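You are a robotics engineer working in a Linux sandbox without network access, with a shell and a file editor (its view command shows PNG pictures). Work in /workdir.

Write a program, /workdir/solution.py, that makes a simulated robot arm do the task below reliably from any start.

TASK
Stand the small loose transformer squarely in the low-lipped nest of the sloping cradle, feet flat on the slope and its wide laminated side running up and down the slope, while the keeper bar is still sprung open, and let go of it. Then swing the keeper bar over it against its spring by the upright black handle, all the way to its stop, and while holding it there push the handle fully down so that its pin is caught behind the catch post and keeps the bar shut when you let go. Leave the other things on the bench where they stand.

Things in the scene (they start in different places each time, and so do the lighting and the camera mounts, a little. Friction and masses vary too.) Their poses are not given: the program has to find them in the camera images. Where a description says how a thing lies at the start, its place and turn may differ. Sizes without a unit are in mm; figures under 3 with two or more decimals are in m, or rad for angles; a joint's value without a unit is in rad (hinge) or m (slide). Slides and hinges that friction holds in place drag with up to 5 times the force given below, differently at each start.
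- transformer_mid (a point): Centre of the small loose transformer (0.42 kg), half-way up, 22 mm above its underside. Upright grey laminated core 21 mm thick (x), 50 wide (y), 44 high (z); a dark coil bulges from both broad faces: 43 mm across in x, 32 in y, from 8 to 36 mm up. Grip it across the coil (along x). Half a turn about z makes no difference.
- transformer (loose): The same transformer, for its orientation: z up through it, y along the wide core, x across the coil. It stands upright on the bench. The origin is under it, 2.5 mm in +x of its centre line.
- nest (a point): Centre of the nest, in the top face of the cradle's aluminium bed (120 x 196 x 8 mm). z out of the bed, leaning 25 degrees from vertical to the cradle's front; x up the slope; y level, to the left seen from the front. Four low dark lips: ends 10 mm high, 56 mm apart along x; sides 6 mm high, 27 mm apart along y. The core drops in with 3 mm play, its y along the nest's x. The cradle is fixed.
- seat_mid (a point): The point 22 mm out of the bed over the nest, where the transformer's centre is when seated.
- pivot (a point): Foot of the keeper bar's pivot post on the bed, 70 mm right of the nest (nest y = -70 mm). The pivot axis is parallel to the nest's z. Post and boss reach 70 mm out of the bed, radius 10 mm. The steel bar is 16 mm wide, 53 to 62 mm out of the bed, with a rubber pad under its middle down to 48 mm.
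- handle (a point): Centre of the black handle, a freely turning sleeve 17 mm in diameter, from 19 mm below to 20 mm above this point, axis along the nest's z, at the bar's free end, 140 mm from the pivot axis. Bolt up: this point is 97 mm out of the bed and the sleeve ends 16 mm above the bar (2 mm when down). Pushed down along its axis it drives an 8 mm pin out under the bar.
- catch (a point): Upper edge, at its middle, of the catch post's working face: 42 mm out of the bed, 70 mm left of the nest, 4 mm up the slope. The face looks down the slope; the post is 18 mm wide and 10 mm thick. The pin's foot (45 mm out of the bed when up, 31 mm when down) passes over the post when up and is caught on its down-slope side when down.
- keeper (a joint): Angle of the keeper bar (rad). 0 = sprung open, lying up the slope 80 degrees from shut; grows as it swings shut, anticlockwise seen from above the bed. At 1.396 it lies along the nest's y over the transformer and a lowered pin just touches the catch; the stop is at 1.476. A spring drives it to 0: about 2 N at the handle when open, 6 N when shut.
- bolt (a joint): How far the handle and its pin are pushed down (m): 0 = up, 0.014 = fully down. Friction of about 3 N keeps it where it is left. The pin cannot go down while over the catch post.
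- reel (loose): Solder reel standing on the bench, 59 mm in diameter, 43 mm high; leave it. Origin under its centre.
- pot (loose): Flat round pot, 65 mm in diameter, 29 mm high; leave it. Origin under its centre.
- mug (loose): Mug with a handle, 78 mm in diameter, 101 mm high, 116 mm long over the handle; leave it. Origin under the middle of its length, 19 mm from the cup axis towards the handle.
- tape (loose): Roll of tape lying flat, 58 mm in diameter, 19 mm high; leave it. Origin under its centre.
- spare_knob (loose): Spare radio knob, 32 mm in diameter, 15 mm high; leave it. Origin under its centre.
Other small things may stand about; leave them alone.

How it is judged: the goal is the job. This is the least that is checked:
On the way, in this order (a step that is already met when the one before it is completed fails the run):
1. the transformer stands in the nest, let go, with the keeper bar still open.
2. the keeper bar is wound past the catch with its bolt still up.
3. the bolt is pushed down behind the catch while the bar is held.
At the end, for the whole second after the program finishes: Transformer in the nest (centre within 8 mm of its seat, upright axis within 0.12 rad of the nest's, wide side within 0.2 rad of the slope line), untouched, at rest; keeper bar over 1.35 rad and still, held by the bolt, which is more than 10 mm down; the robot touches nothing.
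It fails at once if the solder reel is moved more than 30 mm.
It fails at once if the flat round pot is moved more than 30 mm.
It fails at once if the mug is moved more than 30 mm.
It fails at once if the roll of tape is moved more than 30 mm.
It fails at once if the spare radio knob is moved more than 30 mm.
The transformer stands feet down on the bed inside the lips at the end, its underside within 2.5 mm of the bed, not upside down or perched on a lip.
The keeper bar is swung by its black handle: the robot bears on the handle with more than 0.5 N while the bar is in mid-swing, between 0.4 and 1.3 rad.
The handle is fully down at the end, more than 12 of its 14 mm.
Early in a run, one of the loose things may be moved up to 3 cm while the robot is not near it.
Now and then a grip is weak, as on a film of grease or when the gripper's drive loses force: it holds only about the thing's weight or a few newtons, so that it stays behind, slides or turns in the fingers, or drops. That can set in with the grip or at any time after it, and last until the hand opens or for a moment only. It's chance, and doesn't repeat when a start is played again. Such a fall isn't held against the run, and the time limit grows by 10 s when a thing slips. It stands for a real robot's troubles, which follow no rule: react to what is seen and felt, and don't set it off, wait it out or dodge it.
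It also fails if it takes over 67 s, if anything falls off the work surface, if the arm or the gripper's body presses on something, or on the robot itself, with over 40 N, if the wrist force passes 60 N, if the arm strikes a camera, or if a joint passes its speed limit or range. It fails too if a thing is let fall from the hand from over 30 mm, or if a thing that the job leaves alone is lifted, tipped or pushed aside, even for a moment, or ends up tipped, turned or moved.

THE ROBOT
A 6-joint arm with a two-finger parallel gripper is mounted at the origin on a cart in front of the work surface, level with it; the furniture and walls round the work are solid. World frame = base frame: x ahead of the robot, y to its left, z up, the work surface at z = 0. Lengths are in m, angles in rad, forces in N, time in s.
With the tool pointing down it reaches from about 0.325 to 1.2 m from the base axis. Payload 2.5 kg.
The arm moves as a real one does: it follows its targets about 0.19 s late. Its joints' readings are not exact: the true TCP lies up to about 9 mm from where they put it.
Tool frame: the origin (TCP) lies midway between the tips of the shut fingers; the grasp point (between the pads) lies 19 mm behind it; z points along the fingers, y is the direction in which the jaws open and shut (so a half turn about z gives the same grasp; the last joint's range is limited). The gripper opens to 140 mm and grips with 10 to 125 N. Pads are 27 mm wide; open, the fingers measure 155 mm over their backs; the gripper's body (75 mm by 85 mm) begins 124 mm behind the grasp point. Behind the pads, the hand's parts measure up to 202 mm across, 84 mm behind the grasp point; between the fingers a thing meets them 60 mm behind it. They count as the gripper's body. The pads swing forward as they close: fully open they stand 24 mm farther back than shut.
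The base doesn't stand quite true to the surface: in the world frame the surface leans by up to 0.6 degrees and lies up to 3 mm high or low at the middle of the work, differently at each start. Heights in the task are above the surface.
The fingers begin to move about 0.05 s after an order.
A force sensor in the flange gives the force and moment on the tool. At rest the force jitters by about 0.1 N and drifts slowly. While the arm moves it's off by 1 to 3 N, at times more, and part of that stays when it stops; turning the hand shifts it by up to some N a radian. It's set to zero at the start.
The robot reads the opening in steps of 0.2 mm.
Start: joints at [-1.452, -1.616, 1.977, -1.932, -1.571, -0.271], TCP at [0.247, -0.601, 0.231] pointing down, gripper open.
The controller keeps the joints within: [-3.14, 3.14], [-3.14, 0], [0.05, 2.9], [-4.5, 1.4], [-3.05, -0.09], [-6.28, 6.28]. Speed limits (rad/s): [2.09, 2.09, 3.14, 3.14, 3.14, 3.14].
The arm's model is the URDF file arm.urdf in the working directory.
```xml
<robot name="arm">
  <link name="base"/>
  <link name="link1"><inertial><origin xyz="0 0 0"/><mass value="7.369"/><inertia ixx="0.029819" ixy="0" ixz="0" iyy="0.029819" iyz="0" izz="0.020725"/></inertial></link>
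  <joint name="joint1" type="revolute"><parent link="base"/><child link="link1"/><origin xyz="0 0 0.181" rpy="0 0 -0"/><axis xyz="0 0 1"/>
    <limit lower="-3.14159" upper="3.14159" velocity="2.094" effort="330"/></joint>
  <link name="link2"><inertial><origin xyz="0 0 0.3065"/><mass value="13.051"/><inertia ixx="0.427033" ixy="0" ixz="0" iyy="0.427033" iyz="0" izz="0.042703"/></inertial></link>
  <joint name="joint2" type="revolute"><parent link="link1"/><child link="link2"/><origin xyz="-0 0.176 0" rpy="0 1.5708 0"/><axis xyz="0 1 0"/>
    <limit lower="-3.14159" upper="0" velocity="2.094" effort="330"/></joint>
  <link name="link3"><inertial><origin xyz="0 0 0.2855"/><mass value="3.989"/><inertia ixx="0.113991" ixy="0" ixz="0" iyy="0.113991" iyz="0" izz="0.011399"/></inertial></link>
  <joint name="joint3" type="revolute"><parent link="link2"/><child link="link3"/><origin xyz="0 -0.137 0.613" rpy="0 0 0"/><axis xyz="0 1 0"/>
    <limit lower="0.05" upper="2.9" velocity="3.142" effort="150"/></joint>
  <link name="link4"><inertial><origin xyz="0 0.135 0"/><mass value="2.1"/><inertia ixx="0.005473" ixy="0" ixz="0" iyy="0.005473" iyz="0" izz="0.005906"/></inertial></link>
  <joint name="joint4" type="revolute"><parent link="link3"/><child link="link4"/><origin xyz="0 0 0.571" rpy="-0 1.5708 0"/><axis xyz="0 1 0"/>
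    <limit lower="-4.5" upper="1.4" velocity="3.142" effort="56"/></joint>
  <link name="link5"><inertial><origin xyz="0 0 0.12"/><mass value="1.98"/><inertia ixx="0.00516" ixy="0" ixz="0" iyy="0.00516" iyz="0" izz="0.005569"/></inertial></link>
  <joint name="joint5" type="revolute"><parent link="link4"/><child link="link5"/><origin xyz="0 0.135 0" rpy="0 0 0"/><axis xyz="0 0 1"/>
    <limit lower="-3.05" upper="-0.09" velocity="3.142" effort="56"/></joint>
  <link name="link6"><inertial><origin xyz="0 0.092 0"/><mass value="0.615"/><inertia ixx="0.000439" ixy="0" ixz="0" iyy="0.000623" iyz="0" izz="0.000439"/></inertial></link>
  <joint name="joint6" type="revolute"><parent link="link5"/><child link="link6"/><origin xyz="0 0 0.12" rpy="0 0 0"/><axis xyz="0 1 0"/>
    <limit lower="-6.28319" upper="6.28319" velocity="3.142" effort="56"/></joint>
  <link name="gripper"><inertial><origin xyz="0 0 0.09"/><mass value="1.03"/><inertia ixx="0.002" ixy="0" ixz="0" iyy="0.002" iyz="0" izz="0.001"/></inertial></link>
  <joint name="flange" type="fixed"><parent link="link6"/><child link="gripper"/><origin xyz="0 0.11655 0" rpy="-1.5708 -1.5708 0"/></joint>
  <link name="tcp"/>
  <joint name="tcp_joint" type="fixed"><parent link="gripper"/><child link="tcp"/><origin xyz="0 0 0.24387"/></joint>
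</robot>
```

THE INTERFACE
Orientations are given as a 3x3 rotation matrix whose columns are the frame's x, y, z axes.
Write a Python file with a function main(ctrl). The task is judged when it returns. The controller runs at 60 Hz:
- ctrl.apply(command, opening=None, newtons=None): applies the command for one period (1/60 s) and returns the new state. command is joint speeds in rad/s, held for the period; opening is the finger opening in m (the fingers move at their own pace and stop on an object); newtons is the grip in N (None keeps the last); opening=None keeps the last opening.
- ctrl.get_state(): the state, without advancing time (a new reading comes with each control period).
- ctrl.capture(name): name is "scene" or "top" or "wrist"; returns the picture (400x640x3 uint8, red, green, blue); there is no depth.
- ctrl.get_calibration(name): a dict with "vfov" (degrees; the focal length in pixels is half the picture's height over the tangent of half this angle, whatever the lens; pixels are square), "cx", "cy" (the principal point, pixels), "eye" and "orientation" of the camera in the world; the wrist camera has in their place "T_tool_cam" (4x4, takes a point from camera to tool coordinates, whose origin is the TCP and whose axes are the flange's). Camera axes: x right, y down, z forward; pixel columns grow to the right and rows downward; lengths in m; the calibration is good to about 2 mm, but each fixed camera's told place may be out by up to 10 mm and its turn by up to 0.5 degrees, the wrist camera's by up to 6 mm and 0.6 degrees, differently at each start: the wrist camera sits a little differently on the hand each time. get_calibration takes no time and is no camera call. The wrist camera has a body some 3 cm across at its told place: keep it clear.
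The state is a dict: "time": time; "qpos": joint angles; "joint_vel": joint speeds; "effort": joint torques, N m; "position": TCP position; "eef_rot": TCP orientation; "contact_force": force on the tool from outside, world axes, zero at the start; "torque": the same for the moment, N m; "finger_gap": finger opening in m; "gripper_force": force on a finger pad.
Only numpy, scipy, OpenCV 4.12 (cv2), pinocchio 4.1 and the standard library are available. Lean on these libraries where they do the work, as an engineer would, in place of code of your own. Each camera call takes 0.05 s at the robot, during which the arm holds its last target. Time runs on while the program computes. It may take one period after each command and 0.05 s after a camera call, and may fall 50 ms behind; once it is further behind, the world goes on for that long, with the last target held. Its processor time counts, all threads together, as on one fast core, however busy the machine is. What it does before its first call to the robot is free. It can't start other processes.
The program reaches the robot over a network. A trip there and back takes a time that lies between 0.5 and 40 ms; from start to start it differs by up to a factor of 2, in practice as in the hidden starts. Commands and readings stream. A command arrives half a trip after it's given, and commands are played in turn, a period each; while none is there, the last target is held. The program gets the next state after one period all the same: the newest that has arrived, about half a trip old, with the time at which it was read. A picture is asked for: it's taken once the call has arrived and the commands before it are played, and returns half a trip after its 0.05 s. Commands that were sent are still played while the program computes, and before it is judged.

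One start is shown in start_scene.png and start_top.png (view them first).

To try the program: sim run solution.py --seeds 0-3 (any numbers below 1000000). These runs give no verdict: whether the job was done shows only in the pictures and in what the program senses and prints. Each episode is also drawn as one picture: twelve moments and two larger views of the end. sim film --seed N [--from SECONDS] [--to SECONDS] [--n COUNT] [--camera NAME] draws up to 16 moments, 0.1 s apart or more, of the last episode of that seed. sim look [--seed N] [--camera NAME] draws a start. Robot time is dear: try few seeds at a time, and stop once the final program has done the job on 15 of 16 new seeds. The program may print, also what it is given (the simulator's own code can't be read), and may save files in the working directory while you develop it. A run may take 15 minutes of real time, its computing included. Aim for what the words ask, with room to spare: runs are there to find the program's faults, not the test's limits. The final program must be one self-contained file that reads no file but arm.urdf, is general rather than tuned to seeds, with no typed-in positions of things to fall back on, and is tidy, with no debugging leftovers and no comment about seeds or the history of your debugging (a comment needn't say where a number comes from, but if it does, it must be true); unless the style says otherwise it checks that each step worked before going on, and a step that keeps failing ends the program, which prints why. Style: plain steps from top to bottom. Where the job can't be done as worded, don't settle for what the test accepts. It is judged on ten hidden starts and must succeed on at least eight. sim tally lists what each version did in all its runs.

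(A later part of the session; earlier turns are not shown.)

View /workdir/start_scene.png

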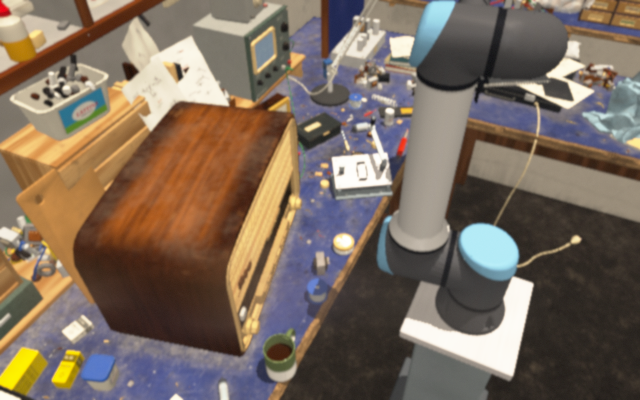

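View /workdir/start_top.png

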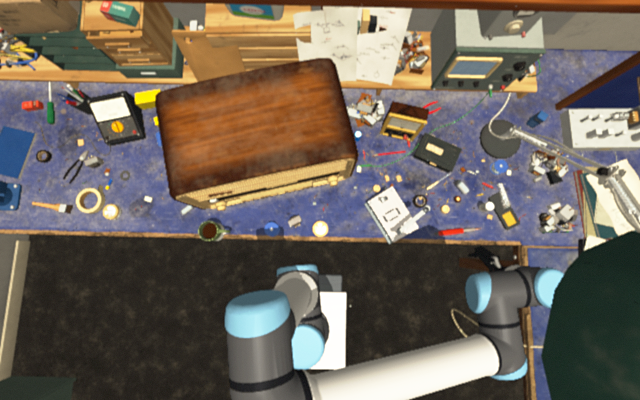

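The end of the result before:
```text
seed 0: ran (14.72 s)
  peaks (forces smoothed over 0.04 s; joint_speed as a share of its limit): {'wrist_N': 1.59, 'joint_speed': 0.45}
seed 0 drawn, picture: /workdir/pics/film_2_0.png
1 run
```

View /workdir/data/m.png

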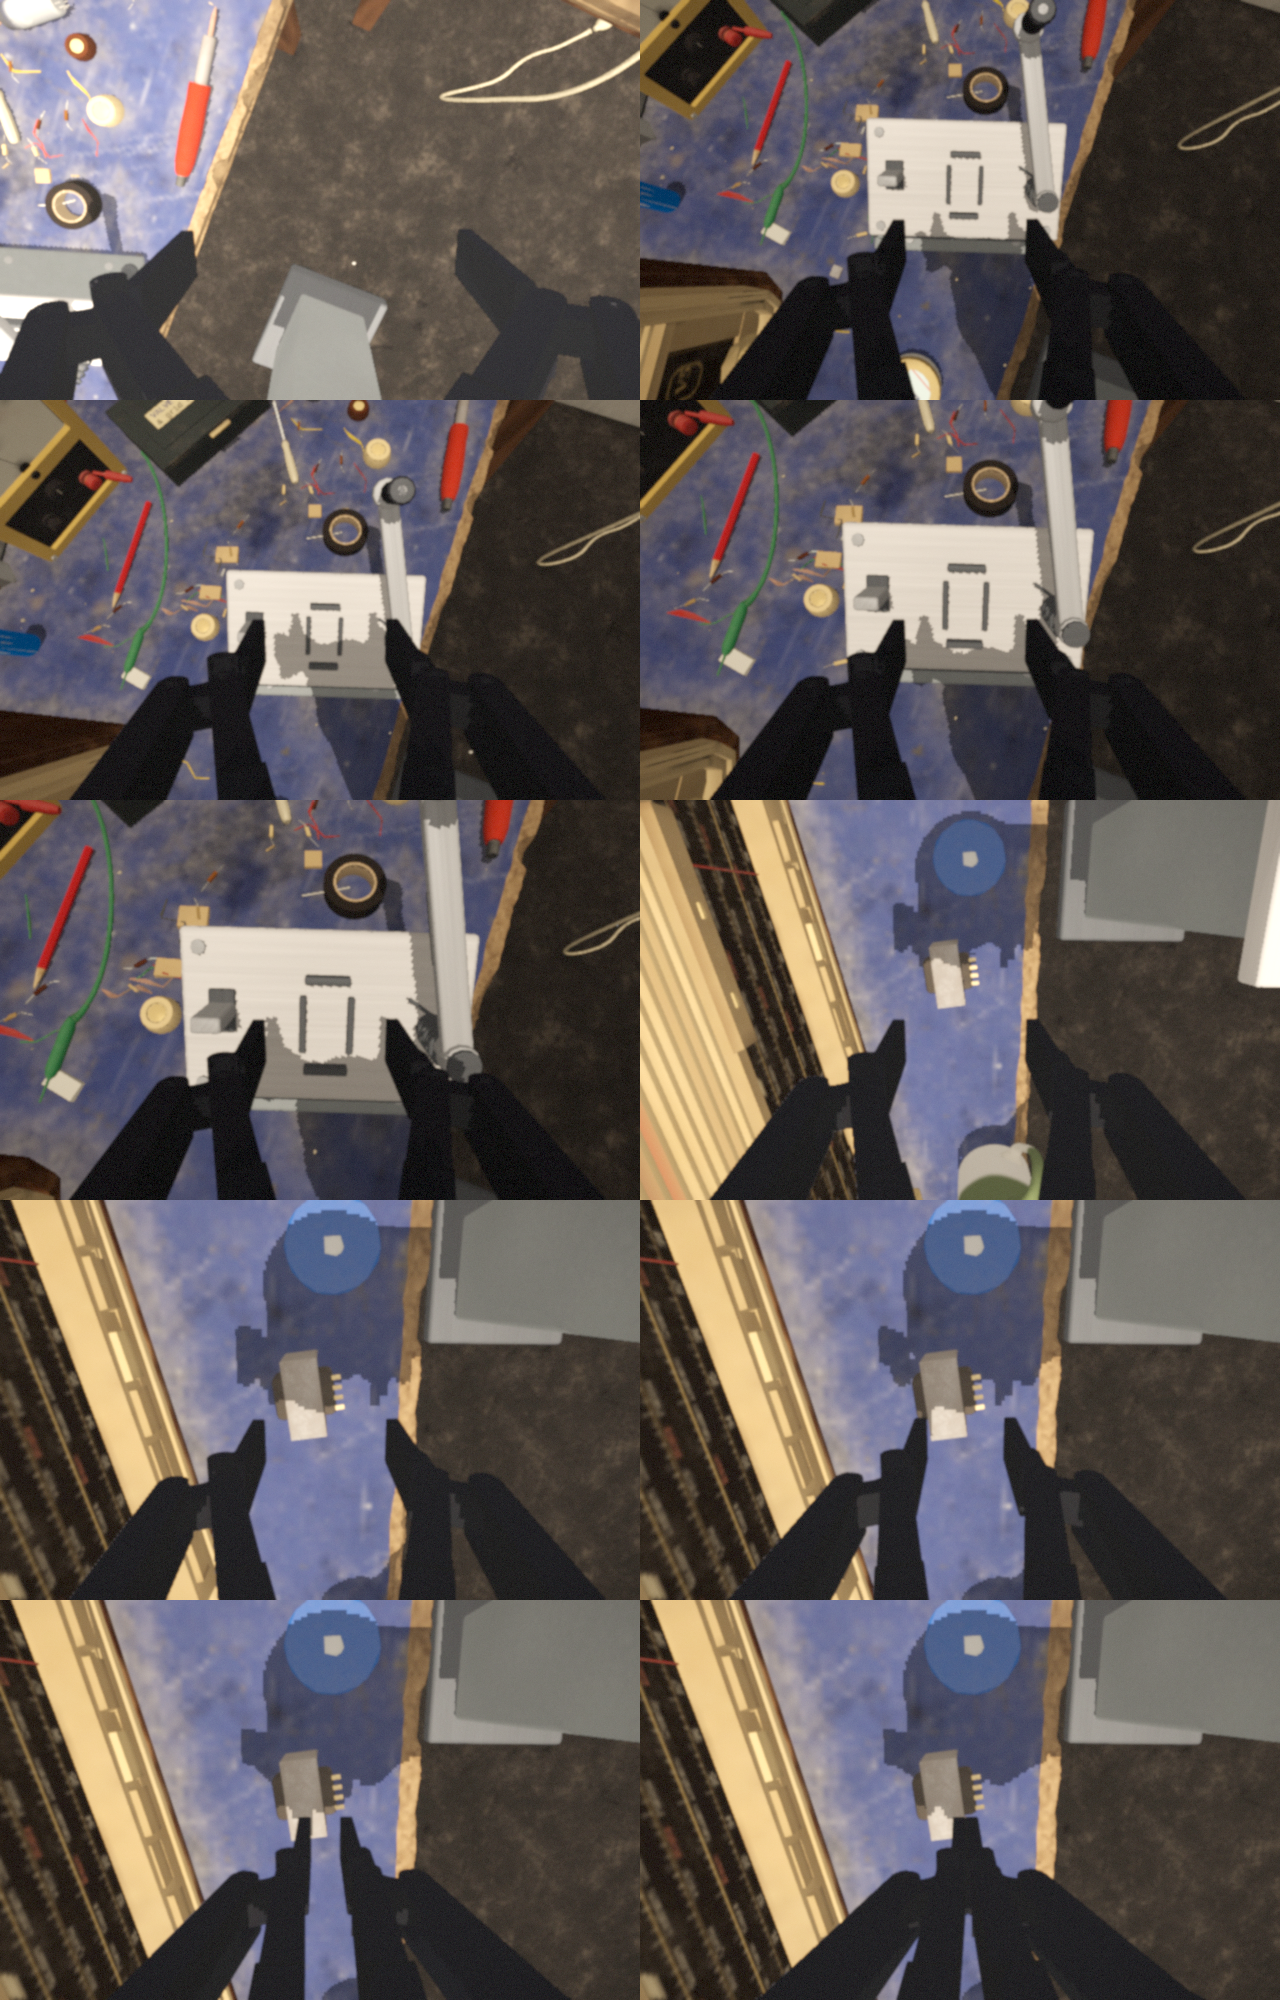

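```bash
cd /workdir; python -c "
import pickle,cv2,numpy as np
np.set_printoptions(precision=4,suppress=True,linewidth=200)
log,sh,c=pickle.load(open('data/p1.pkl','rb'))
im=[s[0][:,:,::-1] for s in sh]
z=lambda i,x,y,w,h,f:cv2.resize(im[i][y:y+h,x:x+w],None,fx=f,fy=f,interpolation=cv2.INTER_CUBIC)
cv2.imwrite('data/m.png',np.vstack([z(1,200,0,260,260,5)[:, :1300],np.hstack([z(6,245,130,130,130,5),z(2,335,50,130,130,5)])]))
for i in range(0,len(log),12):
    q,s=log[i];print(i,round(s['time'],3),(s['qpos']-q),s['contact_force'].round(2),s['finger_gap'])
for s in sh: print(s[1]['time'],s[1]['position'])
"
```

View /workdir/data/m.png

```text
0 0.083 [ 0.     -0.     -0.      0.      0.      0.0001] [-0.19 -0.38  0.1 ] 0.139968
12 0.283 [-0.0011  0.0022 -0.0025  0.0018 -0.0004 -0.0013] [-0.01 -0.5  -0.15] 0.107244
24 0.483 [-0.017   0.0308 -0.0348  0.0246 -0.0048 -0.0189] [-0.43 -1.41 -0.86] 0.069984
36 0.683 [-0.0528  0.0804 -0.0881  0.0642 -0.0085 -0.0582] [-3.08 -0.94 -0.33] 0.069984
48 0.883 [-0.1064  0.1152 -0.1215  0.0967  0.0029 -0.1145] [-2.35 -2.62 -1.24] 0.069984
60 1.083 [-0.1687  0.1038 -0.1127  0.111   0.0383 -0.1731] [-0.95  0.87 -0.29] 0.069984
72 1.283 [-0.1999  0.05   -0.0725  0.1019  0.0761 -0.1943] [-1.83  0.2  -1.05] 0.069984
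84 1.483 [-0.1571  0.0042 -0.0316  0.0674  0.0743 -0.1474] [ 0.71  0.92 -1.53] 0.069984
96 1.683 [-0.0678 -0.005  -0.009   0.0266  0.0351 -0.0631] [-0.15  0.65 -2.61] 0.069984
108 1.883 [-0.0126 -0.0013 -0.0015  0.005   0.0068 -0.012 ] [ 0.76 -0.18 -2.82] 0.069984
120 2.083 [-0.0017 -0.0002 -0.0002  0.0007  0.001  -0.0017] [ 0.08 -0.67 -2.77] 0.069984
132 2.283 [-0.0002 -0.     -0.0001  0.0001  0.0001 -0.0002] [-0.24 -0.47 -3.1 ] 0.069984
144 2.567 [ 0.0023 -0.0022  0.0018  0.0007 -0.0009  0.0021] [-0.01 -0.45 -3.19] 0.069984
156 2.767 [ 0.0208 -0.0212  0.0187  0.0065 -0.0078  0.0196] [ 0.43  1.47 -3.61] 0.069984
168 2.967 [ 0.0265 -0.0294  0.0266  0.0076 -0.01    0.0248] [ 0.46  0.75 -1.62] 0.069984
180 3.167 [ 0.0096 -0.0111  0.0102  0.0026 -0.0038  0.0092] [ 0.02 -0.85 -3.2 ] 0.069984
192 3.367 [ 0.0015 -0.0017  0.0015  0.0004 -0.0006  0.0015] [-0.42 -1.12 -2.14] 0.069984
204 3.567 [ 0.0002 -0.0002  0.0002  0.0001 -0.0001  0.0002] [-0.66  0.01 -2.11] 0.069984
216 3.85 [-0.0004 -0.0015 -0.0031  0.0046  0.0002 -0.0003] [-0.81  0.13 -2.39] 0.069984
228 4.05 [-0.0043 -0.0184 -0.0325  0.0497  0.0016 -0.004 ] [ 0.02 -0.13 -1.33] 0.069984
240 4.25 [-0.0074 -0.0383 -0.0521  0.0884  0.0029 -0.0069] [ 1.   -1.66 -0.42] 0.069984
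252 4.45 [-0.0047 -0.0278 -0.0311  0.0582  0.0018 -0.0044] [ 0.99 -0.12 -3.5 ] 0.069984
264 4.65 [-0.001  -0.0057 -0.0062  0.0124  0.0004 -0.0009] [ 0.2  -0.51 -3.  ] 0.069984
276 4.85 [-0.0001 -0.0008 -0.0008  0.0018  0.     -0.0001] [ 0.18 -1.04 -2.3 ] 0.069984
288 5.133 [-0.     -0.0001 -0.0001  0.0001  0.      0.0001] [-0.25 -0.79 -2.14] 0.069984
300 5.333 [ 0.0027 -0.013  -0.0037  0.0171 -0.0011  0.0026] [-0.18 -0.51 -2.08] 0.069984
312 5.533 [ 0.0089 -0.0431 -0.0108  0.0551 -0.0034  0.0084] [ 0.39 -0.72 -1.46] 0.069984
324 5.733 [ 0.0089 -0.0458 -0.0096  0.0567 -0.0034  0.0083] [ 1.29 -1.07 -0.11] 0.069984
336 5.933 [ 0.003  -0.0161 -0.003   0.0199 -0.0012  0.0029] [ 1.1  -0.39 -2.15] 0.069984
348 6.133 [ 0.0005 -0.0024 -0.0005  0.0032 -0.0002  0.0005] [-0.17 -0.08 -2.65] 0.069984
360 6.333 [ 0.0001 -0.0003 -0.0001  0.0004 -0.      0.0001] [ 0.52 -0.11 -2.49] 0.069984
372 6.617 [-0.0014  0.0077  0.0013 -0.0093  0.0006 -0.0012] [ 0.45  0.38 -2.28] 0.069984
384 6.817 [-0.0154  0.0782  0.0174 -0.0975  0.0059 -0.0144] [ 0.42 -1.4  -4.53] 0.069984
396 7.017 [-0.0277  0.1158  0.0391 -0.159   0.0105 -0.0259] [ 0.23 -1.35 -3.18] 0.069984
408 7.217 [-0.0182  0.0639  0.0288 -0.0966  0.0069 -0.0172] [-0.26  0.84 -1.98] 0.069984
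420 7.417 [-0.0053  0.0129  0.0058 -0.0221  0.0018 -0.0062] [-0.71 -0.37 -1.86] 0.069984
432 7.617 [-0.0242  0.0087  0.0013 -0.0304  0.0039 -0.0383] [ 0.74 -0.86 -2.62] 0.069984
444 7.817 [-0.0674  0.016   0.0033 -0.0744  0.0051 -0.1079] [ 0.68 -1.55 -2.2 ] 0.069984
456 8.017 [-0.1131  0.0134  0.0088 -0.1095 -0.0075 -0.1815] [ 0.11 -2.73 -2.05] 0.069984
468 8.217 [-0.1412 -0.0031  0.0139 -0.1069 -0.0348 -0.2254] [-0.61 -0.1  -0.91] 0.069984
480 8.417 [-0.1406 -0.0222  0.0146 -0.0688 -0.0592 -0.2217] [ 0.15 -1.41 -0.  ] 0.069984
492 8.617 [-0.1128 -0.0305  0.011  -0.0251 -0.0625 -0.1763] [ 1.68 -2.93 -1.8 ] 0.069984
504 8.817 [-0.0695 -0.0242  0.0062 -0.0012 -0.044  -0.1085] [ 1.29  0.8  -2.14] 0.069984
516 9.017 [-0.0269 -0.0104  0.0023  0.0024 -0.0181 -0.0422] [ 1.02 -0.53 -0.07] 0.069984
528 9.217 [-0.0048 -0.002   0.0004  0.0006 -0.0034 -0.0078] [ 1.5  -1.56 -0.12] 0.069984
540 9.417 [-0.0007 -0.0002  0.      0.0001 -0.0005 -0.0011] [ 2.15 -1.03 -0.16] 0.069984
552 9.692 [-0.     -0.     -0.      0.     -0.0001 -0.    ] [ 2.28 -1.01 -0.17] 0.069984
564 9.892 [-0.     -0.0099 -0.0129  0.0226  0.      0.    ] [ 1.34 -1.71  0.59] 0.069984
576 10.092 [ 0.0001 -0.0363 -0.0396  0.0753 -0.      0.0001] [ 2.32 -0.12  1.7 ] 0.069984
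588 10.292 [ 0.0001 -0.0431 -0.0382  0.0809 -0.      0.0001] [ 1.98 -0.99  0.55] 0.069984
600 10.492 [-0.     -0.0158 -0.0128  0.029  -0.      0.    ] [ 1.99 -1.12 -0.75] 0.069984
612 10.692 [ 0.     -0.0024 -0.0019  0.0047  0.      0.0001] [ 2.58 -0.78  0.71] 0.069984
624 10.892 [ 0.     -0.0003 -0.0003  0.0006 -0.      0.0001] [ 1.79 -0.7   1.32] 0.069984
636 11.175 [ 0.     -0.     -0.0001  0.      0.      0.0001] [ 1.56 -0.71  0.26] 0.062046000000000004
648 11.375 [ 0. -0. -0.  0.  0.  0.] [ 1.63 -0.89  0.28] 0.045036
660 11.575 [-0.      0.     -0.     -0.     -0.      0.0001] [ 1.6  -0.63  0.7 ] 0.045036
672 11.858 [-0.  0. -0. -0. -0.  0.] [ 1.84 -0.14  0.93] 0.045036
684 12.058 [ 0. -0. -0. -0. -0.  0.] [ 2.02 -0.45  0.61] 0.017334000000000002
696 12.258 [ 0.      0.     -0.     -0.0001 -0.      0.    ] [ 2.   -0.51  0.5 ] 0.01701
708 12.458 [ 0. -0. -0. -0. -0.  0.] [ 1.54 -0.43  0.32] 0.01701
720 12.742 [ 0.     -0.     -0.      0.     -0.      0.0001] [ 1.87 -0.63  0.7 ] 0.009072
732 12.942 [ 0.      0.     -0.     -0.     -0.      0.0001] [ 1.76 -0.51  0.48] 0.0
744 13.142 [ 0. -0. -0. -0. -0.  0.] [ 2.01 -0.48  0.65] 0.0
0.0667 [ 0.247  -0.6013  0.2313]
2.45 [ 0.4565 -0.2595  0.2141]
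3.7333 [ 0.4734 -0.306   0.2261]
5.1167 [ 0.468  -0.2913  0.1416]
6.5 [ 0.4752 -0.3111  0.0963]
9.675 [0.43  0.157 0.15 ]
11.0583 [0.43  0.157 0.07 ]
11.8417 [0.43  0.157 0.07 ]
12.625 [0.43  0.157 0.07 ]
13.4083 [0.43  0.157 0.07 ]
```

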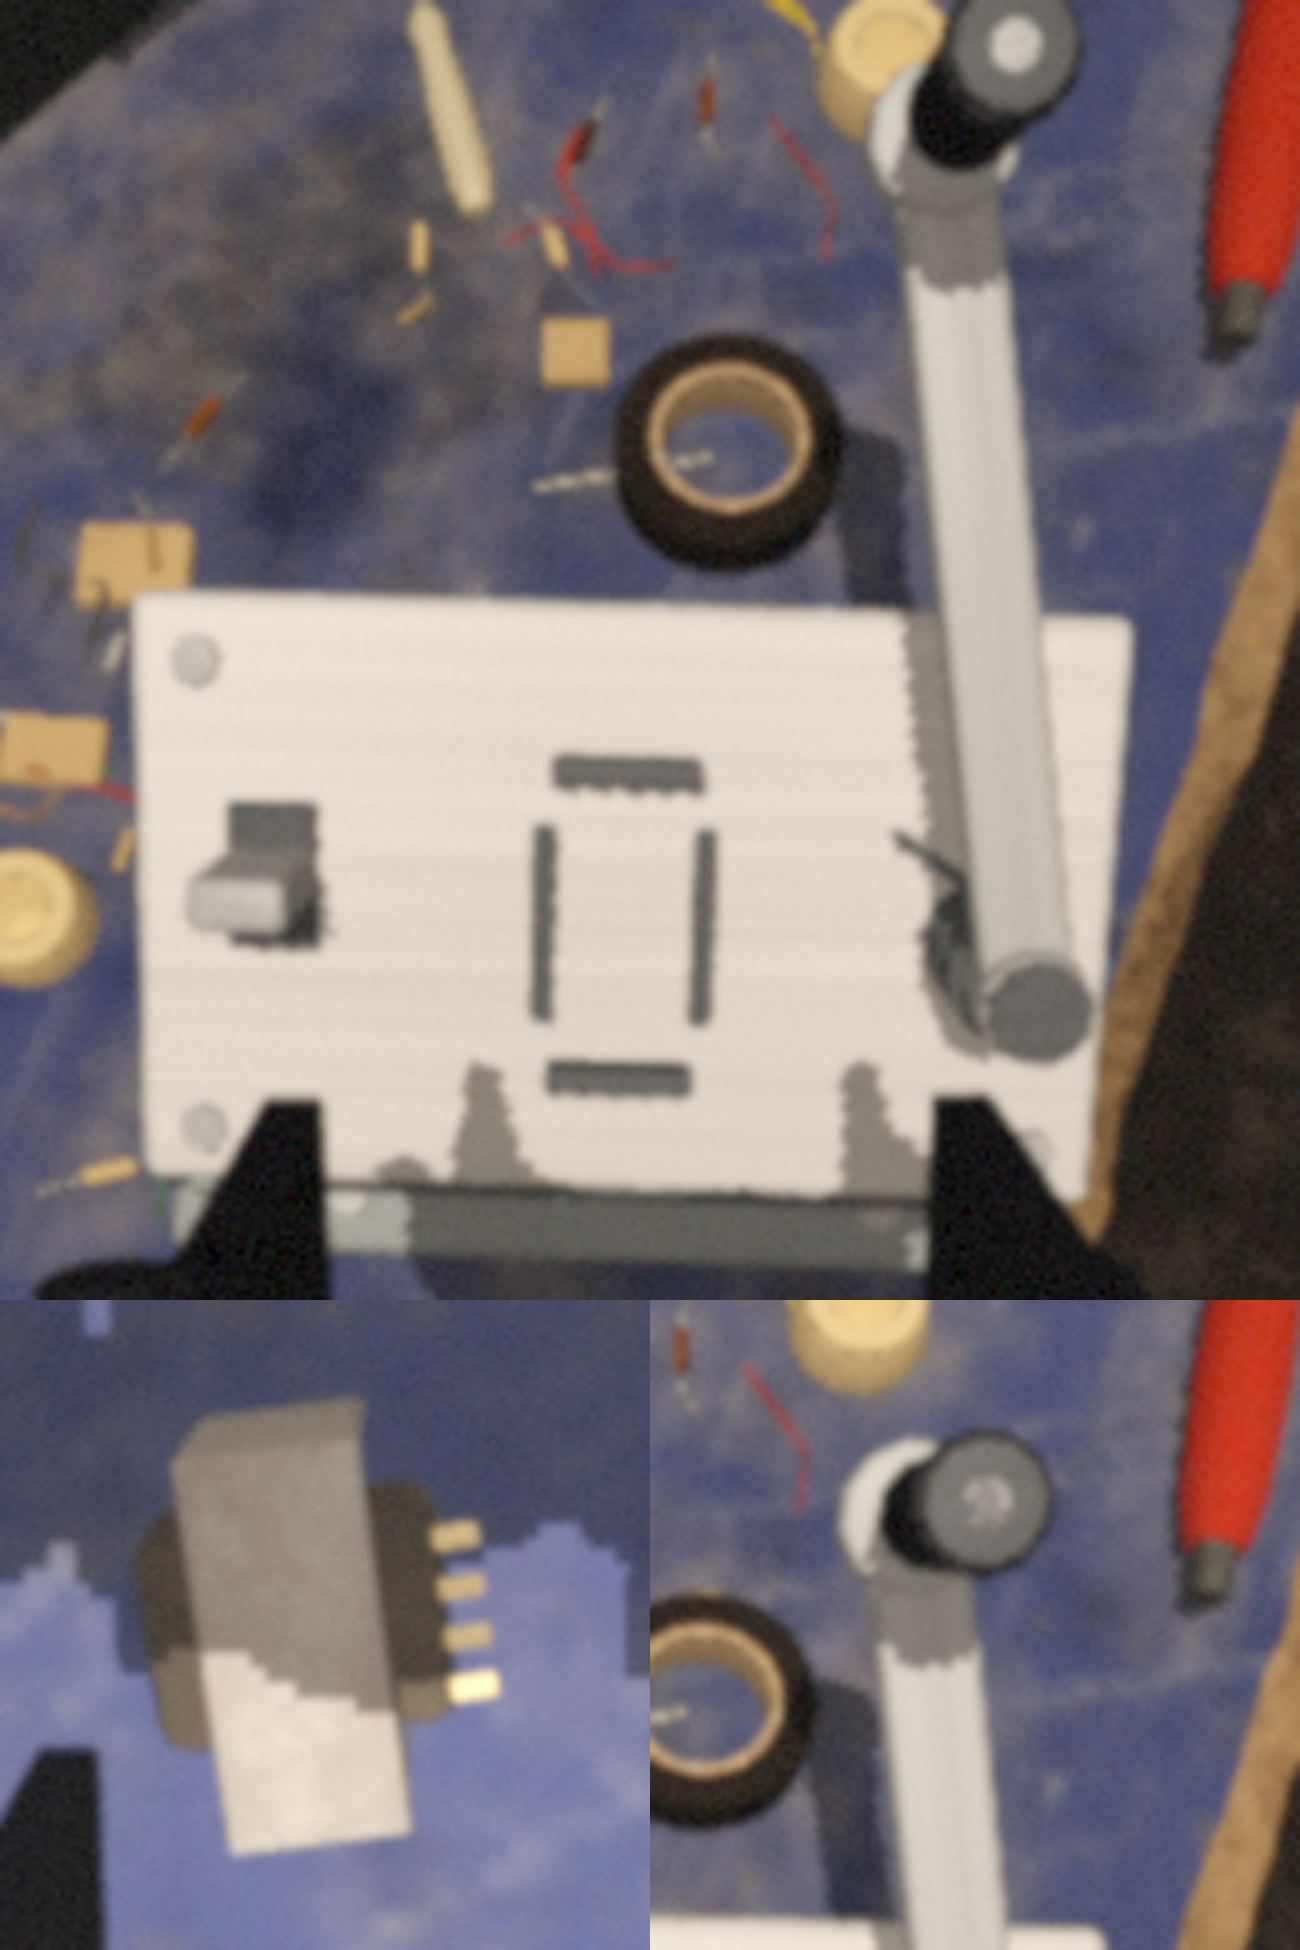

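```bash
cd /workdir; mkdir -p data/top; for i in $(seq 0 11); do cp pics/look_$((i+6)).png data/top/$i.png; done
for s in $(seq 12 47); do p=$(sim look --seed $s --camera top | awk '{print $2}'); cp $p data/top/$s.png; done
python -c "
import cv2,numpy as np
cr=[cv2.resize(cv2.imread(f'data/top/{i}.png')[165:250,200:460],None,fx=1.6,fy=1.6,interpolation=cv2.INTER_CUBIC) for i in range(12,48)]
cv2.imwrite('data/m.png',np.vstack([np.hstack(cr[i:i+4]) for i in range(0,36,4)]))"
```

View /workdir/data/m.png

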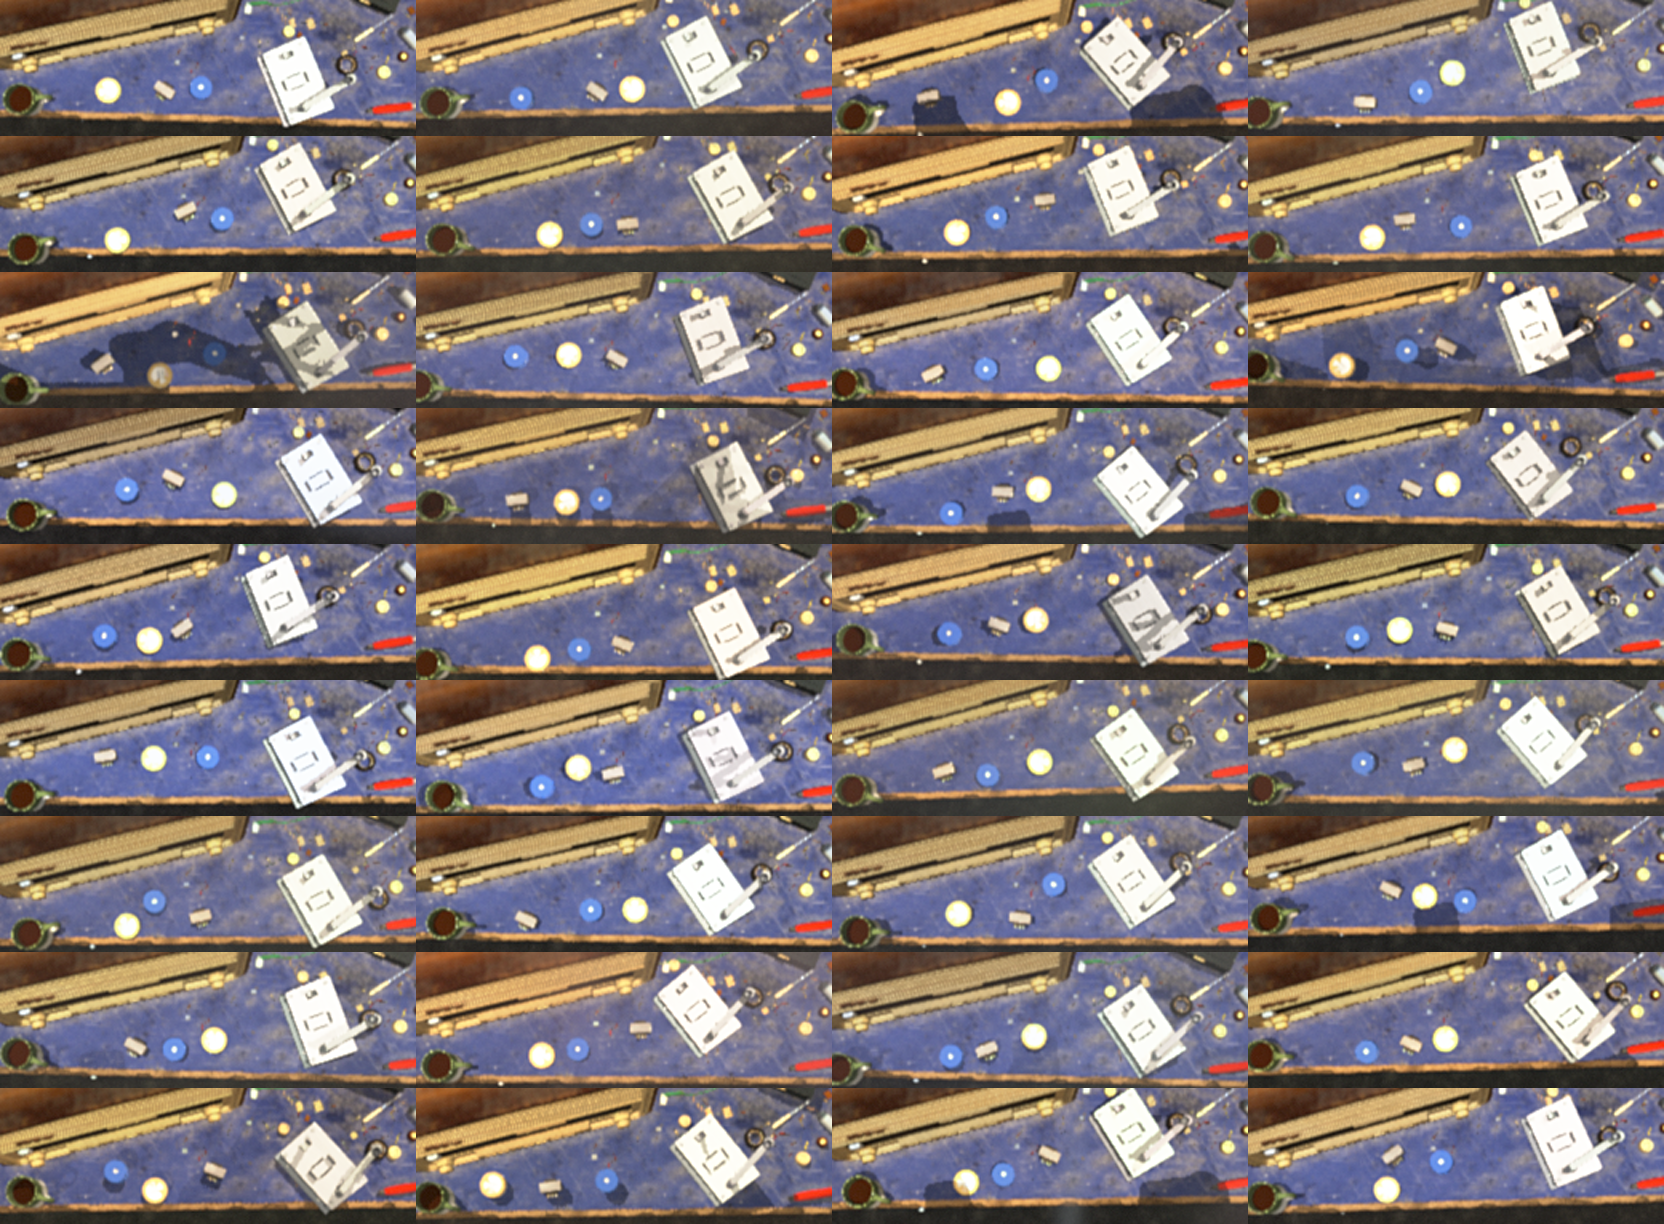

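```bash
cd /workdir; cat > dev/vis.py <<'E'
import itertools
import cv2
import numpy as np
import pinocchio as pin
cv2.setNumThreads(1)
MM=1e-3
def pose(R=np.eye(3), p=(0,0,0)):
    T=np.eye(4);T[:3,:3]=R;T[:3,3]=p;return T
def shift(x,y,z): return pose(p=(x,y,z))
def turn(x,y,z): return pose(pin.exp3(np.array([x,y,z],float)))
inv=np.linalg.inv
def carry(T,pts): return pts@T[:3,:3].T+T[:3,3]
CORNERS=np.array(list(itertools.product((-1,1),repeat=3)),float)
class Box:
    def __init__(s,x,y,z,colour=(0,0,0),frame=np.eye(4)):
        lo,hi=np.array([x,y,z],float).T*MM
        s.frame=frame@shift(*(lo+hi)/2);s.half=(hi-lo)/2;s.colour=np.array(colour,float)
BENCH=(105,108,160);ALU=(235,232,228);DARK=(90,90,90);STEEL=(205,205,205)
OPEN=shift(0,-.07,0)@turn(0,0,np.radians(10))
CRADLE=[Box((-60,60),(-98,98),(-8,0),ALU),
 Box((28,32),(-15,15),(0,10),DARK),Box((-32,-28),(-15,15),(0,10),DARK),
 Box((-20,20),(13.5,16.5),(0,6),DARK),Box((-20,20),(-16.5,-13.5),(0,6),DARK),
 Box((4,14),(61,79),(0,42),(140,140,140)),
 Box((-9,9),(-9,9),(0,70),(110,110,110),OPEN),Box((9,150),(-8,8),(53,62),STEEL,OPEN),Box((132,148),(-8,8),(78,117),(70,70,70),OPEN)]
COIL=(85,75,65)
TRAFO=[Box((-10.5,10.5),(-25,25),(-22,22),(195,180,168)),Box((10.5,21.5),(-16,16),(-14,14),COIL),Box((-21.5,-10.5),(-16,16),(-14,14),COIL)]
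class View:
    def __init__(s,img,cal,T):
        s.img=img;s.f=img.shape[0]/2/np.tan(np.radians(cal['vfov']/2));s.c=np.array([cal['cx'],cal['cy']]);s.T=T
    def project(s,pts):
        p=carry(inv(s.T),pts);return s.c+s.f*p[...,:2]/p[...,2:]
    def on_plane(s,px,point,normal):
        ray=s.T[:3,:3]@np.append((px-s.c)/s.f,1);eye=s.T[:3,3]
        return eye+ray*((point-eye)@normal)/(ray@normal)
def features(img):
    rgb=np.log(img.astype(np.float32)+12)
    return np.dstack([rgb.mean(2),WARM*(rgb[...,0]-rgb[...,2])])
WARM=2.0
def sketch(view,model,T,margin):
    corners=[carry(T@b.frame,CORNERS*b.half) for b in model]
    px=view.project(np.array(corners))
    lo=np.floor(px.min((0,1))-margin).astype(int);size=np.ceil(px.max((0,1))+margin).astype(int)-lo
    fine=3
    img=np.empty((size[1]*fine,size[0]*fine,3),np.uint8);img[:]=BENCH
    eye=view.T[:3,3]
    for i in np.argsort([-np.linalg.norm(c-eye,axis=1).max() for c in corners]):
        B=T@model[i].frame;e=carry(inv(B),eye)
        for ax in np.flatnonzero(abs(e)>model[i].half):
            sg=np.sign(e[ax]);face=px[i][CORNERS[:,ax]==sg][[0,1,3,2]]
            cv2.fillConvexPoly(img,np.round(((face-lo+.5)*fine-.5)*16).astype(np.int32),tuple(model[i].colour*(.7+.3*sg*B[2,ax])),shift=4)
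    return features(cv2.GaussianBlur(cv2.resize(img,tuple(size),interpolation=cv2.INTER_AREA),(0,0),.8)),lo
def match(view,model,T,reach,margin=4,normal=np.array([0,0,1.]),count=1):
    tpl,lo=sketch(view,model,T,margin)
    if not hasattr(view,'feat'): view.feat=features(view.img)
    r=np.ceil(np.asarray(reach)*view.f/np.linalg.norm(T[:3,3]-view.T[:3,3])).astype(int)
    a=np.maximum(lo-r,0);b=lo+tpl.shape[1::-1]+r
    sc=cv2.matchTemplate(view.feat[a[1]:b[1],a[0]:b[0]],tpl,cv2.TM_CCOEFF_NORMED)
    out=[]
    for _ in range(count):
        _,s,_,at=cv2.minMaxLoc(sc);cv2.circle(sc,at,8,-1,-1)
        out.append((s,pose(T[:3,:3],view.on_plane(view.project(T[:3,3])+a+at-lo,T[:3,3],normal))))
    return out
SLOPE=np.radians(25)
def best(c): return max(c,key=lambda c:c[0])
def top_cradle(v):
    P=lambda p,a:shift(*p)@turn(0,0,a)@turn(0,-SLOPE,0)
    c=[(match(v,CRADLE,P((.55,0,.06),a),(.65,.22))[0],a) for a in np.radians(np.arange(0,360,12))]
    (s,T),a=max(c,key=lambda c:c[0][0])
    return best([match(v,CRADLE,P(T[:3,3],a+d),.03)[0] for d in np.radians(np.arange(-12,13,2))])
def top_trafo(v):
    c=sorted([m for a in np.radians(np.arange(0,180,15)) for m in match(v,TRAFO,shift(.55,0,.022)@turn(0,0,a),(.65,.22),count=4)],key=lambda c:-c[0])
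    spots=[]
    for s,T in c:
        if all(np.linalg.norm(T[:3,3]-p)>.04 for p in spots): spots.append(T[:3,3])
    return sorted([best([match(v,TRAFO,shift(*p)@turn(0,0,a),.012)[0] for a in np.radians(np.arange(0,180,15))]) for p in spots[:5]],key=lambda c:-c[0])
E
cat > dev/t_top.py <<'E'
import sys;sys.path.insert(0,'dev')
from vis import *
import pickle,glob,time
cal=pickle.load(open(glob.glob('data/p0_*')[0],'rb'))['top'][1]
yaw=lambda T:np.degrees(np.arctan2(T[1,0],T[0,0]))
for i in range(48):
    v=View(cv2.imread(f'data/top/{i}.png')[:,:,::-1],cal,pose(cal['orientation'],cal['eye']))
    t=time.process_time();s,T=top_cradle(v);t1=time.process_time();c=top_trafo(v);t2=time.process_time()
    print(i,'%.2f'%s,T[:2,3].round(3),'%.0f'%yaw(T),'|',' '.join('%.2f %s %.0f'%(s,T[:2,3].round(3),yaw(T)) for s,T in c[:2]),'%.2f %.2f'%(t1-t,t2-t1))
E
python dev/t_top.py
```

```text
0 0.55 [ 0.492 -0.319] 92 | 0.87 [0.453 0.162] 0 0.76 [0.411 0.39 ] 90 0.28 0.11
1 0.59 [ 0.562 -0.263] -50 | 0.88 [0.491 0.067] 0 0.79 [0.411 0.415] 90 0.27 0.10
2 0.44 [ 0.521 -0.344] 94 | 0.86 [0.445 0.2  ] 165 0.76 [0.416 0.399] 90 0.28 0.11
3 0.54 [ 0.517 -0.327] 94 | 0.87 [0.44  0.216] 15 0.78 [0.428 0.395] 90 0.28 0.10
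4 0.57 [ 0.496 -0.306] 100 | 0.91 [0.436 0.02 ] 165 0.78 [0.382 0.41 ] 90 0.28 0.11
5 0.54 [ 0.512 -0.315] 100 | 0.90 [0.445 0.15 ] 135 0.78 [0.399 0.419] 90 0.27 0.10
6 0.57 [ 0.55  -0.308] 112 | 0.89 [0.453 0.158] 0 0.71 [0.42  0.436] 90 0.30 0.10
7 0.57 [ 0.554 -0.279] 102 | 0.85 [ 0.491 -0.084] 15 0.77 [0.424 0.474] 90 0.28 0.11
8 0.49 [ 0.508 -0.27 ] 94 | 0.90 [0.428 0.22 ] 165 0.79 [0.387 0.422] 90 0.28 0.11
9 0.60 [ 0.537 -0.312] 102 | 0.78 [0.416 0.382] 90 0.77 [ 0.436 -0.126] 165 0.30 0.11
10 0.53 [ 0.525 -0.311] 98 | 0.87 [0.466 0.225] 15 0.69 [0.382 0.451] 90 0.29 0.11
11 0.51 [ 0.48  -0.334] 90 | 0.80 [ 0.436 -0.126] 150 0.71 [0.407 0.415] 105 0.29 0.11
12 0.50 [ 0.5   -0.294] 92 | 0.91 [0.457 0.037] 135 0.78 [0.432 0.408] 90 0.29 0.10
13 0.56 [ 0.533 -0.275] 98 | 0.86 [ 0.453 -0.009] 150 0.67 [0.42  0.403] 90 0.28 0.11
14 0.55 [ 0.525 -0.295] -52 | 0.82 [0.436 0.212] 15 0.76 [0.387 0.401] 90 0.28 0.11
15 0.58 [ 0.558 -0.3  ] 104 | 0.78 [0.428 0.158] 165 0.67 [0.395 0.431] 90 0.28 0.11
16 0.64 [ 0.55  -0.304] -62 | 0.85 [ 0.495 -0.021] 30 0.79 [0.399 0.394] 90 0.29 0.11
17 0.52 [ 0.529 -0.352] 98 | 0.87 [ 0.461 -0.088] 0 0.68 [ 0.321 -0.642] 165 0.28 0.10
18 0.53 [ 0.537 -0.283] 94 | 0.84 [ 0.524 -0.093] 0 0.78 [0.42  0.399] 90 0.28 0.10
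19 0.58 [ 0.517 -0.315] 100 | 0.89 [0.474 0.054] 0 0.64 [0.403 0.415] 90 0.27 0.10
20 0.51 [ 0.517 -0.315] 94 | 0.77 [0.453 0.196] 45 0.76 [0.387 0.418] 105 0.28 0.11
21 0.64 [ 0.508 -0.303] 110 | 0.83 [ 0.465 -0.059] 150 0.68 [0.391 0.452] 90 0.28 0.11
22 0.56 [ 0.496 -0.302] 100 | 0.86 [0.428 0.199] 30 0.79 [0.399 0.427] 90 0.30 0.11
23 0.49 [ 0.529 -0.266] 108 | 0.81 [ 0.499 -0.051] 150 0.70 [0.449 0.442] 60 0.31 0.13
24 0.44 [ 0.521 -0.356] 94 | 0.88 [0.508 0.012] 150 0.79 [0.411 0.399] 90 0.29 0.12
25 0.50 [0.63  0.129] -174 | 0.84 [0.453 0.2  ] 0 0.61 [ 0.444 -0.122] 15 0.31 0.10
26 0.55 [ 0.5   -0.298] 92 | 0.88 [0.47  0.016] 0 0.72 [0.411 0.424] 90 0.29 0.10
27 0.54 [ 0.517 -0.266] 94 | 0.88 [0.482 0.037] 150 0.77 [0.445 0.413] 90 0.29 0.10
28 0.66 [ 0.537 -0.262] -68 | 0.83 [ 0.47  -0.013] 45 0.77 [0.403 0.411] 90 0.29 0.10
29 0.48 [ 0.488 -0.335] 92 | 0.87 [ 0.428 -0.076] 165 0.79 [0.378 0.434] 90 0.31 0.12
30 0.48 [ 0.525 -0.336] 112 | 0.86 [0.478 0.029] 165 0.68 [0.445 0.409] 105 0.29 0.12
31 0.54 [ 0.517 -0.34 ] 102 | 0.81 [ 0.465 -0.055] 165 0.80 [0.399 0.444] 90 0.31 0.10
32 0.51 [ 0.5   -0.319] 90 | 0.83 [0.491 0.188] 0 0.80 [0.391 0.402] 90 0.27 0.10
33 0.61 [ 0.492 -0.331] 102 | 0.83 [ 0.449 -0.051] 15 0.78 [0.391 0.389] 90 0.27 0.11
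34 0.53 [ 0.529 -0.291] 88 | 0.89 [0.453 0.171] 15 0.71 [ 0.329 -0.647] 165 0.30 0.10
35 0.56 [ 0.521 -0.295] -48 | 0.88 [0.47  0.029] 15 0.67 [0.407 0.423] 90 0.31 0.10
36 0.48 [ 0.492 -0.339] 92 | 0.90 [ 0.428 -0.059] 15 0.69 [0.382 0.381] 90 0.30 0.10
37 0.54 [ 0.504 -0.298] 108 | 0.79 [0.411 0.386] 90 0.74 [0.424 0.174] 165 0.32 0.11
38 0.57 [ 0.512 -0.311] 108 | 0.89 [ 0.424 -0.026] 165 0.70 [0.391 0.389] 90 0.31 0.10
39 0.55 [ 0.529 -0.332] 102 | 0.90 [0.499 0.092] 150 0.77 [0.428 0.408] 90 0.27 0.12
40 0.57 [ 0.5   -0.355] 100 | 0.89 [0.445 0.108] 150 0.69 [0.432 0.412] 60 0.30 0.13
41 0.51 [ 0.533 -0.271] -54 | 0.90 [ 0.491 -0.122] 0 0.72 [0.395 0.398] 90 0.31 0.10
42 0.52 [ 0.512 -0.323] 102 | 0.87 [0.436 0.058] 15 0.68 [0.382 0.439] 90 0.31 0.11
43 0.50 [0.621 0.121] -172 | 0.89 [0.453 0.037] 150 0.77 [0.42  0.428] 90 0.28 0.10
44 0.46 [ 0.508 -0.327] 90 | 0.79 [ 0.474 -0.097] 150 0.74 [0.424 0.399] 60 0.29 0.11
45 0.52 [ 0.504 -0.27 ] 88 | 0.85 [0.432 0.112] 15 0.75 [0.407 0.423] 105 0.29 0.10
46 0.57 [ 0.571 -0.317] -58 | 0.83 [ 0.516 -0.105] 150 0.77 [0.42  0.391] 90 0.31 0.11
47 0.61 [ 0.537 -0.34 ] 108 | 0.81 [0.516 0.084] 45 0.77 [0.403 0.423] 90 0.32 0.12
```

```bash
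cd /workdir; cat > dev/t2.py <<'E'
import sys;sys.path.insert(0,'dev')
from vis import *
import pickle,glob,time
cal=pickle.load(open(glob.glob('data/p0_*')[0],'rb'))['top'][1]
v=View(cv2.imread(f'data/top/0.png')[:,:,::-1],cal,pose(cal['orientation'],cal['eye']))
tpl,lo=sketch(v,CRADLE,shift(.481,-.327,.06)@turn(0,0,np.radians(-70))@turn(0,-SLOPE,0),6)
f=features(v.img)[lo[1]:lo[1]+tpl.shape[0],lo[0]:lo[0]+tpl.shape[1]]
o=np.vstack([np.hstack([(a[...,0]-3.5)*120,(a[...,1]+1)*120]) for a in (tpl,f)])
cv2.imwrite('data/m.png',cv2.resize(np.clip(o,0,255).astype(np.uint8),None,fx=5,fy=5))
E
python dev/t2.py
```

View /workdir/data/m.png

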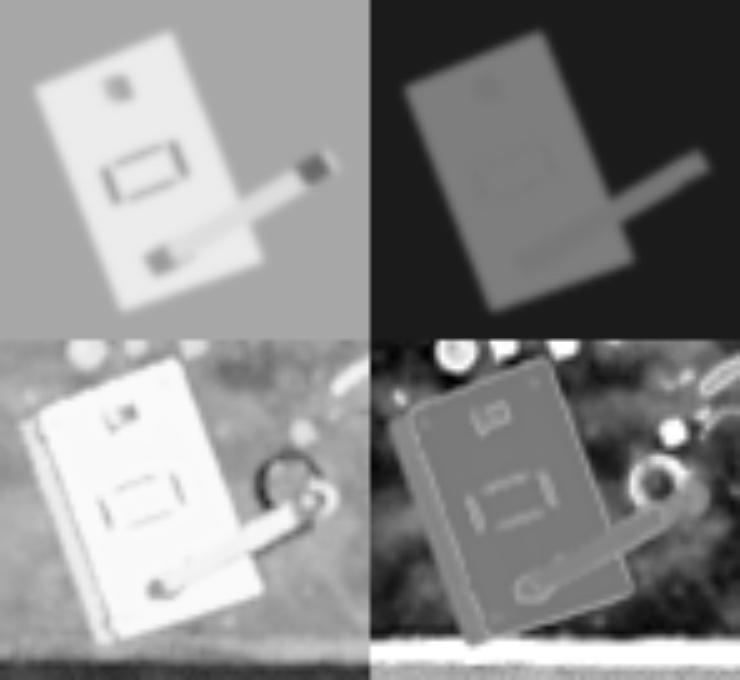

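```bash
cd /workdir; python - <<'E'
s=open('dev/vis.py').read()
s=s.replace("""    rgb=np.log(img.astype(np.float32)+12)
    return np.dstack([rgb.mean(2),WARM*(rgb[...,0]-rgb[...,2])])""","""    rgb=np.log(img.astype(np.float32)+30)
    return np.dstack([rgb.min(2),WARM*np.clip(rgb[...,0]-rgb[...,2],-.3,.08)])""").replace("WARM=2.0","import os\nWARM=float(os.environ.get('W',1));MG=int(os.environ.get('MG',4))")
s=s.replace("CRADLE=[Box(","CRADLE=[Box((-66,55),(-95,95),(-60,-52),(150,158,152),turn(0,np.radians(25),0)),Box(").replace("margin=4,","margin=MG,")
open('dev/vis.py','w').write(s)
s=open('dev/t_top.py').read()
s=s.replace("    print(i,","    R.append((s,yaw(T),c[0][1][1,3]<.3 and c[0][1][1,3]>-.2,c[0][0]-c[1][0],c[0][0]))\n    if len(sys.argv)>1:print(i,").replace("for i in range(48)","R=[]\nfor i in range(48)")
s+="R=np.array(R);print('cradle min',R[:,0].min(),'bad',np.flatnonzero(abs(R[:,1]+62)>20),'trafo bad',np.flatnonzero(R[:,2]==0),'margin',np.sort(R[:,3])[:4].round(2),R[:,4].min())"
open('dev/t_top.py','w').write(s)
E
for m in 4 7; do for w in 0.5 1 1.6 2.5; do (echo W $w M $m $(W=$w MG=$m python dev/t_top.py)) & done; wait; done
```

```text
W 2.5 M 4 cradle min 0.4976477324962616 bad [ 0 2 3 4 5 6 7 8 9 10 11 12 17 19 20 21 23 24 25 26 27 29 30 32 33 34 36 37 39 40 42 43 44 45 47] trafo bad [] margin [0.1 0.13 0.13 0.15] 0.7472217679023743
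W 1.6 M 4 cradle min 0.5646897554397583 bad [ 0 2 3 4 5 8 10 11 12 17 24 27 29 30 32 33 36 39 40 44 45] trafo bad [] margin [0.15 0.15 0.16 0.16] 0.6521787643432617
W 1 M 4 cradle min 0.6226903200149536 bad [ 0 2 4 8 11 12 27 32 33 39 44] trafo bad [] margin [0.08 0.17 0.19 0.2 ] 0.524105966091156
W 0.5 M 4 cradle min 0.655141294002533 bad [ 2 8 11 32 44] trafo bad [20] margin [0.04 0.05 0.06 0.06] 0.5181877613067627
W 2.5 M 7 cradle min 0.46714842319488525 bad [ 0 2 3 4 5 8 10 11 12 17 19 20 21 23 24 25 26 27 29 30 32 33 34 36 39 40 42 43 44 45 47] trafo bad [] margin [0.03 0.04 0.04 0.1 ] 0.573675274848938
W 1.6 M 7 cradle min 0.54004967212677 bad [ 0 2 4 5 11 12 24 27 30 32 33 36 39 40 44 45] trafo bad [] margin [0.09 0.1 0.1 0.15] 0.566249668598175
W 1 M 7 cradle min 0.603800892829895 bad [ 0 2 4 11 12 27 31 32 33 36 44 45] trafo bad [] margin [0.11 0.15 0.15 0.17] 0.48489072918891907
W 0.5 M 7 cradle min 0.6659538745880127 bad [11 27 31 33 45] trafo bad [20] margin [0.04 0.07 0.09 0.1 ] 0.4480230212211609
```

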